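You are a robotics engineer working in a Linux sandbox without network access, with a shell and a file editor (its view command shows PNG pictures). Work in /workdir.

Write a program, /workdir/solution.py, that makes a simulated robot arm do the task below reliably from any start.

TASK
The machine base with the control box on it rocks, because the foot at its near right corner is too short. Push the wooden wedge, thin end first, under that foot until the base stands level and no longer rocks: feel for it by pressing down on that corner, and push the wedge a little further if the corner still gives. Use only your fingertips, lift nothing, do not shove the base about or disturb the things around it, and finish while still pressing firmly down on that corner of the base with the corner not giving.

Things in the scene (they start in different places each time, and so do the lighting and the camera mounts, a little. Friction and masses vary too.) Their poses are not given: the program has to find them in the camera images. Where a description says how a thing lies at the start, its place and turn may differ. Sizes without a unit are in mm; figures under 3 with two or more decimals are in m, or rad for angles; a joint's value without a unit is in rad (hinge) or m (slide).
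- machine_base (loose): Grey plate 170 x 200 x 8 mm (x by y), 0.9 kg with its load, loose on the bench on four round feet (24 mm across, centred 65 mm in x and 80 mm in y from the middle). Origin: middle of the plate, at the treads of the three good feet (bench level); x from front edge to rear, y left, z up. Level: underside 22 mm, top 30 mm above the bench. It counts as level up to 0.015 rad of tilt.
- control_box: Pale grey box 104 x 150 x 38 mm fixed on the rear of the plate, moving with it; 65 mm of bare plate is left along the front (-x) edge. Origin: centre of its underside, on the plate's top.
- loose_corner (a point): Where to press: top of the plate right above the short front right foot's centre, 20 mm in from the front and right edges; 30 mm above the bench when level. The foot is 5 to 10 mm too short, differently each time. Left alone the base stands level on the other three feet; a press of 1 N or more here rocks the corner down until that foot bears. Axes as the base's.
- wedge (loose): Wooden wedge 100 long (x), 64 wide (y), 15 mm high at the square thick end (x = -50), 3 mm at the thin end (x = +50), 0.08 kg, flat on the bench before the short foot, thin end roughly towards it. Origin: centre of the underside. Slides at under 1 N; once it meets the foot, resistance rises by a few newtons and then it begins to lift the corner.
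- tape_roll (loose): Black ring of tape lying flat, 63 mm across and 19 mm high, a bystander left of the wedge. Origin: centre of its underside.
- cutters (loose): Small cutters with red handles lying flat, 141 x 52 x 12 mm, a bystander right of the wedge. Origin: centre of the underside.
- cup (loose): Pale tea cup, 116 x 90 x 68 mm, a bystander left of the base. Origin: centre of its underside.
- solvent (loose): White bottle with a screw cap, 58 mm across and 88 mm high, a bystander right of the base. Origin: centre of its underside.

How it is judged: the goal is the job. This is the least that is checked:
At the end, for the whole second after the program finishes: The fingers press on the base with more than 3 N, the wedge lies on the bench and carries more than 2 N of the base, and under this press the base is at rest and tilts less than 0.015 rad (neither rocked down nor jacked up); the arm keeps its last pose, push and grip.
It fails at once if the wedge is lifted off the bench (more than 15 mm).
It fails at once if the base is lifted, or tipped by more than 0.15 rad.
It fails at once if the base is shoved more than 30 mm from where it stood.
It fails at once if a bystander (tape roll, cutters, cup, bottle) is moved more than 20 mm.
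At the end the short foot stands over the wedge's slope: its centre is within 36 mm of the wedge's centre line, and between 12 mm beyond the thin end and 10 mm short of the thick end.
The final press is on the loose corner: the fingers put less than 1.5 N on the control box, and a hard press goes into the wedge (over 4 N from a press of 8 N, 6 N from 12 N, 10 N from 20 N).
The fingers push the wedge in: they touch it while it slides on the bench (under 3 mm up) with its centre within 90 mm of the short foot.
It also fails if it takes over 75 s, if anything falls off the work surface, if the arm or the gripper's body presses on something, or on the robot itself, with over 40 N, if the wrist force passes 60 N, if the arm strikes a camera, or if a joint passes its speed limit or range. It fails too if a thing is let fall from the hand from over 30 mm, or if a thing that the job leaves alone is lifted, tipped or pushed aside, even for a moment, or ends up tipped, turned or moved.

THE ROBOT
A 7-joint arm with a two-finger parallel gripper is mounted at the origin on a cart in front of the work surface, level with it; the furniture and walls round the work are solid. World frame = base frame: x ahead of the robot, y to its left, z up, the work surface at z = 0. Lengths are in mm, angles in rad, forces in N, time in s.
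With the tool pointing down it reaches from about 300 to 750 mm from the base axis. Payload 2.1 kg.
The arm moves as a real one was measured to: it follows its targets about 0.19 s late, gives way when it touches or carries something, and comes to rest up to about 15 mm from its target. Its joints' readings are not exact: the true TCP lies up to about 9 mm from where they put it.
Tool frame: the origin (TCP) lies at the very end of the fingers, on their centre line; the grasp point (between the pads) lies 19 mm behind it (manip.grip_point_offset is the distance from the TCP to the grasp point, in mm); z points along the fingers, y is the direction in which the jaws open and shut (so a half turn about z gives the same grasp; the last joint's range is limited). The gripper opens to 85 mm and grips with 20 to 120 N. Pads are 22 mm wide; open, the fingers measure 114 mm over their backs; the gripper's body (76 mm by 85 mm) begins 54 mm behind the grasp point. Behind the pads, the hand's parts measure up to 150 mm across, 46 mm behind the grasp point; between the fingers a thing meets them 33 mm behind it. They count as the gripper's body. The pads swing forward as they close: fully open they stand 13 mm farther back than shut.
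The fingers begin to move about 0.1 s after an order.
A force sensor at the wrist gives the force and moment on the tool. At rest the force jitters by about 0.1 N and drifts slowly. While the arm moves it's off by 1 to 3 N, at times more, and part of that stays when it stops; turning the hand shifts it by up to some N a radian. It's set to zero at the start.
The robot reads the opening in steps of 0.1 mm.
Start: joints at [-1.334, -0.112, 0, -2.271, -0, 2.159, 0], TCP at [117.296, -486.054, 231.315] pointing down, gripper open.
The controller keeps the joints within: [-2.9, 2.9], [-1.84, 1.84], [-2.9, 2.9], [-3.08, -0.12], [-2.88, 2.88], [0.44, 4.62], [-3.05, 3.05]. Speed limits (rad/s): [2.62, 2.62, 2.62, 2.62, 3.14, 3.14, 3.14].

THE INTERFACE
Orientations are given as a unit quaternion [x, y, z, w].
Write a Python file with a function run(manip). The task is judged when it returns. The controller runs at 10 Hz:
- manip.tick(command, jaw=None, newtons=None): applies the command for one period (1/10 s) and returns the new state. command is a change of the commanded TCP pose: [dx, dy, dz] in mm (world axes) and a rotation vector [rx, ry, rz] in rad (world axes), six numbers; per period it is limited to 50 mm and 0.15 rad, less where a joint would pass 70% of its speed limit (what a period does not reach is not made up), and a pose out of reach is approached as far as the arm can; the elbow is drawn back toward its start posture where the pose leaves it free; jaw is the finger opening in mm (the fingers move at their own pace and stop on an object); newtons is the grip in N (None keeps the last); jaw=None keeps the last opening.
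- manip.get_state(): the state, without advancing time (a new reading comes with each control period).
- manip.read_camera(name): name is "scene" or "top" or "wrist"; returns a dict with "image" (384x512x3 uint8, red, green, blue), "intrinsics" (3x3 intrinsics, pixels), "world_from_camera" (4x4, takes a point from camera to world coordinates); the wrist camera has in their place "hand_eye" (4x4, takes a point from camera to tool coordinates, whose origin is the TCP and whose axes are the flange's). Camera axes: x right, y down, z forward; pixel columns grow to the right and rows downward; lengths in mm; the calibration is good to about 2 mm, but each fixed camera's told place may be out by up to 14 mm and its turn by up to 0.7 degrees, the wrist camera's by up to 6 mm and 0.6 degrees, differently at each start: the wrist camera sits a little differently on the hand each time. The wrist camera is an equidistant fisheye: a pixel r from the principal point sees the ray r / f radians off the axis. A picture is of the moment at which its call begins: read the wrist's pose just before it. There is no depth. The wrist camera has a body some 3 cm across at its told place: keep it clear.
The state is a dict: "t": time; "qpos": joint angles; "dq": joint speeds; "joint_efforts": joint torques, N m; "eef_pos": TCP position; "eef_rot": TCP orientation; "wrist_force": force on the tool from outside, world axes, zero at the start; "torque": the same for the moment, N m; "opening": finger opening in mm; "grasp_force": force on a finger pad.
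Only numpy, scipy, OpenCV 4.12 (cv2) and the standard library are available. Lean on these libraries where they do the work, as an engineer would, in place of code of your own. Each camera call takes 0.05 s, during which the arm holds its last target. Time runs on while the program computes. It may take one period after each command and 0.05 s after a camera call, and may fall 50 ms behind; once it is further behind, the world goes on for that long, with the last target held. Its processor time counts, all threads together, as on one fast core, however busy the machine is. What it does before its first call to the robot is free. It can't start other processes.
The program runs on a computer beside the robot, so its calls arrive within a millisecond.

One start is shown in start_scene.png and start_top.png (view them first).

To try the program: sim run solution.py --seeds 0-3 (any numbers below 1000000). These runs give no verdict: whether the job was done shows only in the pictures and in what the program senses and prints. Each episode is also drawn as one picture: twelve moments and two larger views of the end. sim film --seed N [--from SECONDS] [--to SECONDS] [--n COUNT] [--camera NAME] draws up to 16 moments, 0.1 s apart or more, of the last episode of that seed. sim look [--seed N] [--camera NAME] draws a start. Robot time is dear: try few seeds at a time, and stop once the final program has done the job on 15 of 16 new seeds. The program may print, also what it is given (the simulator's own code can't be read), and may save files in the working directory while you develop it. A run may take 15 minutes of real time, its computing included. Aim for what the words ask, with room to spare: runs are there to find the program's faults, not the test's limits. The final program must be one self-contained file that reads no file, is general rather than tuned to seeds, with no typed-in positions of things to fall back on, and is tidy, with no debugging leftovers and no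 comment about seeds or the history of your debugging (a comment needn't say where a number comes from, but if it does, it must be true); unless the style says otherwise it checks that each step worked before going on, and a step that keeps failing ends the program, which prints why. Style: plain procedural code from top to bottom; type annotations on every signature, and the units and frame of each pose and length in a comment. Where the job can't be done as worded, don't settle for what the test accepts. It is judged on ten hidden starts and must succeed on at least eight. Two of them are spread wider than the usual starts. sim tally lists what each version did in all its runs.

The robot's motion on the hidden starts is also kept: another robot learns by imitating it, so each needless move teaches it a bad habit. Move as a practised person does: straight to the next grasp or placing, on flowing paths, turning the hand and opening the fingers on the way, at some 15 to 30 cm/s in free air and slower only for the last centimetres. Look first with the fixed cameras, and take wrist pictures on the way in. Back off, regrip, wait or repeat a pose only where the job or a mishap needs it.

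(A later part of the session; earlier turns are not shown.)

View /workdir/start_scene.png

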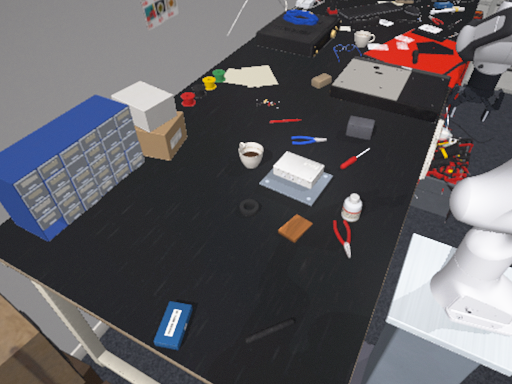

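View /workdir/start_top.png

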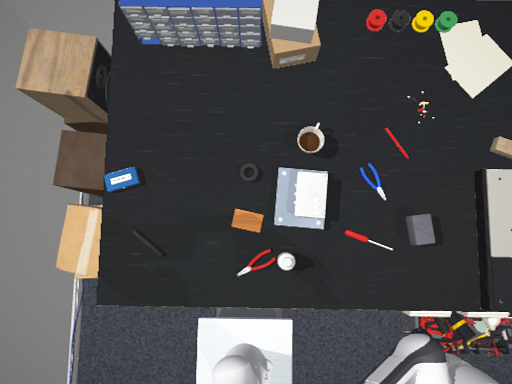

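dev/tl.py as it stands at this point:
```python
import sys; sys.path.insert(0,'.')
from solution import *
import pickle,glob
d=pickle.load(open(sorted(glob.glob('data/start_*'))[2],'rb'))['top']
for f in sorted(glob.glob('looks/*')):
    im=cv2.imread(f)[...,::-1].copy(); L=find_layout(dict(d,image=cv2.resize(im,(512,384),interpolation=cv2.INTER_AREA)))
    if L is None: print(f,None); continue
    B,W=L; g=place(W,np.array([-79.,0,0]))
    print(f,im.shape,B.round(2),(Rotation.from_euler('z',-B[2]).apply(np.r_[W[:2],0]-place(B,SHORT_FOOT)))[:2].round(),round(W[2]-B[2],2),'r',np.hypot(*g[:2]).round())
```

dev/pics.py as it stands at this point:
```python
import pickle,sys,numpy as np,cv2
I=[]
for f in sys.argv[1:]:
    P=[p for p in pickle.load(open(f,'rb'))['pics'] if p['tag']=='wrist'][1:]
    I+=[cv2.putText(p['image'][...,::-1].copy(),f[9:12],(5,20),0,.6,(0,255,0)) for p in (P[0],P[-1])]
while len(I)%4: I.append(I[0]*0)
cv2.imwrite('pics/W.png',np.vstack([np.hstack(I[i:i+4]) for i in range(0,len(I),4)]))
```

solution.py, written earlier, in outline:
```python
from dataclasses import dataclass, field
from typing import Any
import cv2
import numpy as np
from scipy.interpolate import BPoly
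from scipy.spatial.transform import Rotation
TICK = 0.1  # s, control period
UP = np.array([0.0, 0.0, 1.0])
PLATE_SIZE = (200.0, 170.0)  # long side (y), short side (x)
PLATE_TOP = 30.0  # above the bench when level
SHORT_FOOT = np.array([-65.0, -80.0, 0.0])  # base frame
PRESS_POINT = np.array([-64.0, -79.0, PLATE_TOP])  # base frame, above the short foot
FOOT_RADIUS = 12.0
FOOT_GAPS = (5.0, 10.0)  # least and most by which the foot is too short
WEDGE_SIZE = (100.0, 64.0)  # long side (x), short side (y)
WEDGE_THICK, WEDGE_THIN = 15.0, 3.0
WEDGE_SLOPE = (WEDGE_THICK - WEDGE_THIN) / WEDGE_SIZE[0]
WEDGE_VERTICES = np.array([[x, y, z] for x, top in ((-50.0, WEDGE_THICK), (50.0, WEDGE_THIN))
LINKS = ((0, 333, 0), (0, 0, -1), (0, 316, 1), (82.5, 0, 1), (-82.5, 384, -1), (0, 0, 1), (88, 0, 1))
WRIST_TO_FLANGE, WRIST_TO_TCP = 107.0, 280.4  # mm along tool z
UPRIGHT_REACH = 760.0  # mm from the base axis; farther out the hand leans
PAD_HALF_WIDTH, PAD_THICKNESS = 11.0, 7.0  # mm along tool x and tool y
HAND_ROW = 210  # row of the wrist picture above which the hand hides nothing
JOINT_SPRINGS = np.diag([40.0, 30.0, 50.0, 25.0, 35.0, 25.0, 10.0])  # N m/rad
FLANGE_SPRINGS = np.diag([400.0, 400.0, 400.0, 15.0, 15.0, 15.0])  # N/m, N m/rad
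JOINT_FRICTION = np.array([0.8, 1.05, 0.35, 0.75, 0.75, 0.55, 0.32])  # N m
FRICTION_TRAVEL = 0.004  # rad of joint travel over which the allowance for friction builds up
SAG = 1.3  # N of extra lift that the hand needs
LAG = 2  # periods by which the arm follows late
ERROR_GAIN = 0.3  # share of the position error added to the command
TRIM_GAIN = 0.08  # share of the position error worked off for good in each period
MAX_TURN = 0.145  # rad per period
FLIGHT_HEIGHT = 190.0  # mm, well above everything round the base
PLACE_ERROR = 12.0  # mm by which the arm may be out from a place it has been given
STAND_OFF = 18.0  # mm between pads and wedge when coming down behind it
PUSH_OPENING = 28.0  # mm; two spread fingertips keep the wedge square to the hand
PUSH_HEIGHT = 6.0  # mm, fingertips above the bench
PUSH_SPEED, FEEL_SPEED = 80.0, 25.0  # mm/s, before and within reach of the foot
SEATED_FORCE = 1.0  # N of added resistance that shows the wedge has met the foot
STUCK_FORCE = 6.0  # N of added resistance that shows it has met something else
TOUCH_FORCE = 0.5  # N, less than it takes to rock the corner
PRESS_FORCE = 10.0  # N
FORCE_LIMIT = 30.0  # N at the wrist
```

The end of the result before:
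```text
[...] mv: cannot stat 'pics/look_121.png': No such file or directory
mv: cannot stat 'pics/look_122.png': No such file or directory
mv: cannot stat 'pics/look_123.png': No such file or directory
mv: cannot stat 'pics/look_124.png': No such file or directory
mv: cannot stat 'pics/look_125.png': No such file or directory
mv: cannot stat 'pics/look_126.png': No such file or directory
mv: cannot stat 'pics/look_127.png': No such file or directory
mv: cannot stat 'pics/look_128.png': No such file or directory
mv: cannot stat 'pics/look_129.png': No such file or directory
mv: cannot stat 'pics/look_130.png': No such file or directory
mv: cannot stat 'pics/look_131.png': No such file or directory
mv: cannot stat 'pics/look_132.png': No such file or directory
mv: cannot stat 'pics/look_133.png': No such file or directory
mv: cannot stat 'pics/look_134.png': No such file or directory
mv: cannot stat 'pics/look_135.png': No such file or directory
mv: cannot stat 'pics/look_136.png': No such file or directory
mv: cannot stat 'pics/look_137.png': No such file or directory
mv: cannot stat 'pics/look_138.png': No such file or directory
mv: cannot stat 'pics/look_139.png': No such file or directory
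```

```bash
cd /workdir; sim look --seed 100 --camera top; ls -la pics looks
```

```text
picture: /workdir/pics/look_44.png
looks:
total 8
drwxr-xr-x 2 agent agent 4096 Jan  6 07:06 .
drwxr-xr-x 6 agent agent 4096 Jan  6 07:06 ..

pics:
total 19220
drwxr-xr-x 2 agent agent    4096 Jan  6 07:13 .
drwxr-xr-x 6 agent agent    4096 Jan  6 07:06 ..
-rw-r--r-- 1 agent agent 1048799 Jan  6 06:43 F.png
-rw-r--r-- 1 agent agent 1895779 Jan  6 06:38 S.png
-rw-r--r-- 1 agent agent 1567050 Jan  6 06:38 T.png
-rw-r--r-- 1 agent agent 1131810 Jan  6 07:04 W.png
-rw-r--r-- 1 agent agent  646042 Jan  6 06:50 film_11_0.png
-rw-r--r-- 1 agent agent  669156 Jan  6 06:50 film_11_1.png
-rw-r--r-- 1 agent agent  716874 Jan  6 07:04 film_13_2.png
-rw-r--r-- 1 agent agent  646349 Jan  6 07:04 film_13_3.png
-rw-r--r-- 1 agent agent  666635 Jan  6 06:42 film_9_4.png
-rw-r--r-- 1 agent agent  245707 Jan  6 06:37 look_1.png
-rw-r--r-- 1 agent agent  244735 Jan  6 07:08 look_10.png
-rw-r--r-- 1 agent agent  236760 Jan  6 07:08 look_11.png
-rw-r--r-- 1 agent agent  240551 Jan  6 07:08 look_12.png
-rw-r--r-- 1 agent agent  238855 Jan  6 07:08 look_13.png
-rw-r--r-- 1 agent agent  242662 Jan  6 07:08 look_14.png
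-rw-r--r-- 1 agent agent  243549 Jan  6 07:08 look_15.png
-rw-r--r-- 1 agent agent  239887 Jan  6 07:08 look_16.png
-rw-r--r-- 1 agent agent  239573 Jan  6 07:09 look_17.png
-rw-r--r-- 1 agent agent  238113 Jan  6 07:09 look_18.png
-rw-r--r-- 1 agent agent  236122 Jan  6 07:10 look_19.png
-rw-r--r-- 1 agent agent  245276 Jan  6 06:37 look_2.png
-rw-r--r-- 1 agent agent  237638 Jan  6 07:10 look_20.png
-rw-r--r-- 1 agent agent  243983 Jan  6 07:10 look_21.png
-rw-r--r-- 1 agent agent  242017 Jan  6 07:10 look_22.png
-rw-r--r-- 1 agent agent  241926 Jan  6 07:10 look_23.png
-rw-r--r-- 1 agent agent  238557 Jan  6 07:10 look_24.png
-rw-r--r-- 1 agent agent  234778 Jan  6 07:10 look_25.png
-rw-r--r-- 1 agent agent  237372 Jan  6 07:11 look_26.png
-rw-r--r-- 1 agent agent  248718 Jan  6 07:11 look_27.png
-rw-r--r-- 1 agent agent  238614 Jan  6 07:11 look_28.png
-rw-r--r-- 1 agent agent  234022 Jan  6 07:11 look_29.png
-rw-r--r-- 1 agent agent  239338 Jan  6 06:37 look_3.png
-rw-r--r-- 1 agent agent  244225 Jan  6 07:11 look_30.png
-rw-r--r-- 1 agent agent  237185 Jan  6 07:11 look_31.png
-rw-r--r-- 1 agent agent  240972 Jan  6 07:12 look_32.png
-rw-r--r-- 1 agent agent  244482 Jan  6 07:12 look_33.png
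-rw-r--r-- 1 agent agent  246358 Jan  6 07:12 look_34.png
-rw-r--r-- 1 agent agent  243567 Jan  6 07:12 look_35.png
-rw-r--r-- 1 agent agent  247232 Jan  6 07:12 look_36.png
-rw-r--r-- 1 agent agent  238902 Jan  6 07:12 look_37.png
-rw-r--r-- 1 agent agent  240370 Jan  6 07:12 look_38.png
-rw-r--r-- 1 agent agent  241621 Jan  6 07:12 look_39.png
-rw-r--r-- 1 agent agent  234599 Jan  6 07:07 look_4.png
-rw-r--r-- 1 agent agent  240803 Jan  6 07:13 look_40.png
-rw-r--r-- 1 agent agent  242283 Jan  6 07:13 look_41.png
-rw-r--r-- 1 agent agent  235127 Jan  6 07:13 look_42.png
-rw-r--r-- 1 agent agent  237343 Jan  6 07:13 look_43.png
-rw-r--r-- 1 agent agent  234599 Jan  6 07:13 look_44.png
-rw-r--r-- 1 agent agent  241350 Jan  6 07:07 look_5.png
-rw-r--r-- 1 agent agent  236968 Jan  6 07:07 look_6.png
-rw-r--r-- 1 agent agent  238397 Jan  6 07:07 look_7.png
-rw-r--r-- 1 agent agent  240609 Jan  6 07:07 look_8.png
-rw-r--r-- 1 agent agent  242461 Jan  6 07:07 look_9.png
```

```bash
cd /workdir; export OMP_NUM_THREADS=1; for i in $(seq 4 43); do mv pics/look_$i.png looks/s$((i+96)).png; done; python3 dev/tl.py
cat > dev/summ.py <<'E'
import pickle,sys,numpy as np
sys.path.insert(0,'.')
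import solution as S
from scipy.spatial.transform import Rotation as R
np.set_printoptions(precision=1,suppress=True,linewidth=200,floatmode='fixed')
for f in sys.argv[1:]:
    d=pickle.load(open(f,'rb')); X=d['X']; B,W=X['survey'][0][0]; L=d['log']
    if 'press_corner' not in X: print(f,'NO PRESS'); continue
    foot=X['push_wedge'][0][1][0]; Z=R.from_euler('z',-B[2])
    P=[s for s in L if s['tag']=='push_wedge']; dr=S.heading(S.bearing(foot-P[0]['want']))
    res=np.array([S.resistance(s,dr) for s in P]); z=np.array([S.tip_height(s)-foot[2] for s in P[4:]])
    fr=max(res[i]-np.median(res[max(0,i-14):i]) for i in range(6,len(res)-3))
    Q=[s for s in L if s['tag']=='press_corner']; e=L[-1]
    print(f[9:12],f"T{X['t_end']:.1f} yaw{B[2]:5.2f} r{np.hypot(*P[0]['want'][:2]):.0f} q7 {max(abs(s['qpos'][6]) for s in L):.2f} looks{len(X['sight_wedge'])} pz {z.min():.1f}-{z.max():.1f} noise{fr:.2f} res",res[-4:]-np.median(res[-16:-2]),f"stop{(foot-P[-1]['eef_pos'])@dr:.0f} give",np.array([r[0] for r in X['press_corner']])*10,'end',Z.apply(e['eef_pos']-foot)[:2],f"h{S.tip_height(e)-foot[2]:.2f} F",Z.apply(e['wrist_force']),len(Q))
E
cat solution.py dev/wrap.py > dev/t.py; sim run dev/t.py --seeds 4-7; python3 dev/summ.py data/run_00[4-7]*;python3 dev/pics.py data/run_00[4-7]*
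```

View /workdir/pics/W.png

```text
looks/s100.png (384, 512, 3) [6.8466e+02 1.5160e+01 4.0000e-01] [-105.    2.] 0.16 r 519.0
looks/s101.png (384, 512, 3) [ 6.7724e+02 -1.0800e+00  1.1000e-01] [-122.   13.] -0.05 r 429.0
looks/s102.png (384, 512, 3) [ 568.72 -109.27   -2.65] [-109.   -1.] 0.02 r 758.0
looks/s103.png (384, 512, 3) [ 526.65 -150.7    -2.65] [-104.  -12.] 0.05 r 703.0
looks/s104.png (384, 512, 3) [ 7.1512e+02 -6.7790e+01 -5.4000e-01] [-126.    6.] -0.04 r 448.0
looks/s105.png (384, 512, 3) [623.22  88.31  -0.64] [-119.   -9.] 0.01 r 399.0
looks/s106.png (384, 512, 3) [588.53  -4.2   -1.34] [-105.  -12.] -0.14 r 502.0
looks/s107.png (384, 512, 3) [544.02 -81.96  -2.18] [-115.  -13.] 0.2 r 632.0
looks/s108.png (384, 512, 3) [559.09 -81.66  -2.37] [-124.  -13.] 0.15 r 702.0
looks/s109.png (384, 512, 3) [486.59  36.09  -2.74] [-114.  -11.] 0.0 r 723.0
looks/s110.png (384, 512, 3) [527.37 -16.99   1.85] [-123.   12.] 0.09 r 719.0
looks/s111.png (384, 512, 3) [454.01 -38.22   2.49] [-111.  -12.] 0.19 r 729.0
looks/s112.png (384, 512, 3) [602.89 141.13   0.87] [-132.   -1.] -0.08 r 496.0
looks/s113.png (384, 512, 3) [541.35  19.79   0.91] [-115.   15.] -0.13 r 479.0
looks/s114.png (384, 512, 3) [524.38 -44.2   -3.  ] [-113.    4.] 0.01 r 771.0
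looks/s115.png (384, 512, 3) [ 5.6759e+02 -7.1750e+01  4.9000e-01] [-134.  -12.] -0.01 r 463.0
looks/s116.png (384, 512, 3) [427.59 113.7    2.45] [-118.    1.] 0.03 r 681.0
looks/s117.png (384, 512, 3) [ 636.64 -105.53    1.12] [-115.   -6.] -0.02 r 708.0
looks/s118.png (384, 512, 3) [574.86  71.04  -1.28] [-115.  -14.] 0.17 r 490.0
looks/s119.png (384, 512, 3) [6.2790e+02 1.4963e+02 5.9000e-01] [-111.  -15.] -0.18 r 466.0
looks/s120.png (384, 512, 3) [ 607.34 -173.14   -1.6 ] [-114.    1.] -0.06 r 547.0
looks/s121.png (384, 512, 3) [590.07 -59.1   -1.52] [-121.    3.] -0.02 r 541.0
looks/s122.png (384, 512, 3) [546.46 129.06   1.64] [-110.    9.] -0.07 r 640.0
looks/s123.png (384, 512, 3) [552.15  37.     1.22] [-127.    9.] -0.08 r 572.0
looks/s124.png (384, 512, 3) [ 635.74 -107.09   -0.96] [-113.   13.] 0.03 r 436.0
looks/s125.png (384, 512, 3) [567.6  193.19   1.89] [-130.    8.] 0.17 r 735.0
looks/s126.png (384, 512, 3) [584.37  24.12   1.14] [-130.  -13.] 0.18 r 627.0
looks/s127.png (384, 512, 3) [682.95 -62.32  -1.4 ] [-123.    1.] 0.12 r 581.0
looks/s128.png (384, 512, 3) [519.78 -34.32  -1.6 ] [-131.    1.] 0.11 r 502.0
looks/s129.png (384, 512, 3) [579.92   8.98  -0.98] [-112.    8.] -0.07 r 425.0
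looks/s130.png (384, 512, 3) [ 630.6  -139.64   -2.04] [-109.   -1.] -0.01 r 684.0
looks/s131.png (384, 512, 3) [666.82 162.76   0.69] [-130.   15.] 0.04 r 503.0
looks/s132.png (384, 512, 3) [548.16  73.27   1.24] [-124.   12.] -0.01 r 563.0
looks/s133.png (384, 512, 3) [691.71 -81.92  -1.41] [-113.   -7.] 0.13 r 575.0
looks/s134.png (384, 512, 3) [650.69 140.43   0.71] [-127.    8.] 0.08 r 504.0
looks/s135.png (384, 512, 3) [548.35 -70.84  -2.31] [-121.  -10.] 0.0 r 687.0
looks/s136.png (384, 512, 3) [6.6435e+02 4.5140e+01 3.7000e-01] [-107.    0.] -0.11 r 471.0
looks/s137.png (384, 512, 3) [6.8687e+02 1.0761e+02 6.8000e-01] [-122.   -2.] -0.05 r 542.0
looks/s138.png (384, 512, 3) [ 594.83 -107.86   -1.14] [-107.    2.] -0.13 r 439.0
looks/s139.png (384, 512, 3) [452.99  74.48  -3.24] [-102.  -12.] -0.1 r 718.0
seed 4: ran (10.77 s, 0.07 s of it while the program computed)
  peaks (forces smoothed over 0.04 s; joint_speed as a share of its limit): {'wrist_N': 11.5, 'joint_speed': 0.21}
  printed:
    Done: after push 1 the corner gives 0.08 mm under 10 N.
    /workdir/data/run_005_31604.pkl
    sight_wedge [array([ 23.02, -10.8 ,   0.  ])]
    touch_bench [1.6526761183856107]
    press_corner [0.08071840452073076]
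seed 5: ran (12.7 s, 0.1 s of it while the program computed)
  peaks (forces smoothed over 0.04 s; joint_speed as a share of its limit): {'wrist_N': 9.93, 'joint_speed': 0.23}
  printed:
    Done: after push 1 the corner gives 0.47 mm under 10 N.
    /workdir/data/run_006_8536.pkl
    sight_wedge [array([12.33, -3.19,  0.  ])]
    touch_bench [2.786876186849374]
    press_corner [0.468516464166882]
seed 6: ran (10.5 s)
  peaks (forces smoothed over 0.04 s; joint_speed as a share of its limit): {'wrist_N': 11.48, 'joint_speed': 0.47}
  printed:
    Done: after push 1 the corner gives 0.50 mm under 10 N.
    /workdir/data/run_004_12779.pkl
    sight_wedge [array([ 6.93, -3.03,  0.  ])]
    touch_bench [1.6960880326575025]
    press_corner [0.49528821798385536]
seed 7: ran (12.5 s)
  peaks (forces smoothed over 0.04 s; joint_speed as a share of its limit): {'wrist_N': 10.06, 'joint_speed': 0.39}
  printed:
    Done: after push 1 the corner gives 0.34 mm under 10 N.
    /workdir/data/run_007_27082.pkl
    sight_wedge [array([ 4.59, -6.53,  0.  ])]
    touch_bench [2.0674062798751223]
    press_corner [0.33516996348452466]
seed 4 drawn, picture: /workdir/pics/film_17_4.png
seed 5 drawn, picture: /workdir/pics/film_17_5.png
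seed 6 drawn, picture: /workdir/pics/film_17_6.png
seed 7 drawn, picture: /workdir/pics/film_17_7.png
4 run
004 T9.2 yaw 0.46 r448 q7 2.62 looks1 pz 5.6-7.9 noise0.16 res [-0.1 -0.0  1.6  2.1] stop99 give [5.0] end [ 1.2 -0.7] h30.55 F [-1.3  1.5 10.6] 16
005 T9.4 yaw-0.18 r446 q7 0.51 looks1 pz 5.4-8.9 noise0.20 res [-0.0  0.0  1.5  2.1] stop84 give [0.8] end [2.5 1.7] h31.19 F [-2.9  0.2  9.9] 9
006 T11.3 yaw 1.75 r682 q7 1.55 looks1 pz 5.0-6.0 noise0.19 res [0.0 0.2 1.7 1.9] stop67 give [4.7] end [0.3 3.3] h29.77 F [0.2 0.8 9.8] 16
007 T11.2 yaw-2.25 r650 q7 2.55 looks1 pz 4.7-6.6 noise0.12 res [-0.0  0.3  1.7  2.2] stop80 give [3.4] end [ 2.1 -1.2] h30.03 F [ 0.4 -1.6  9.9] 16
```

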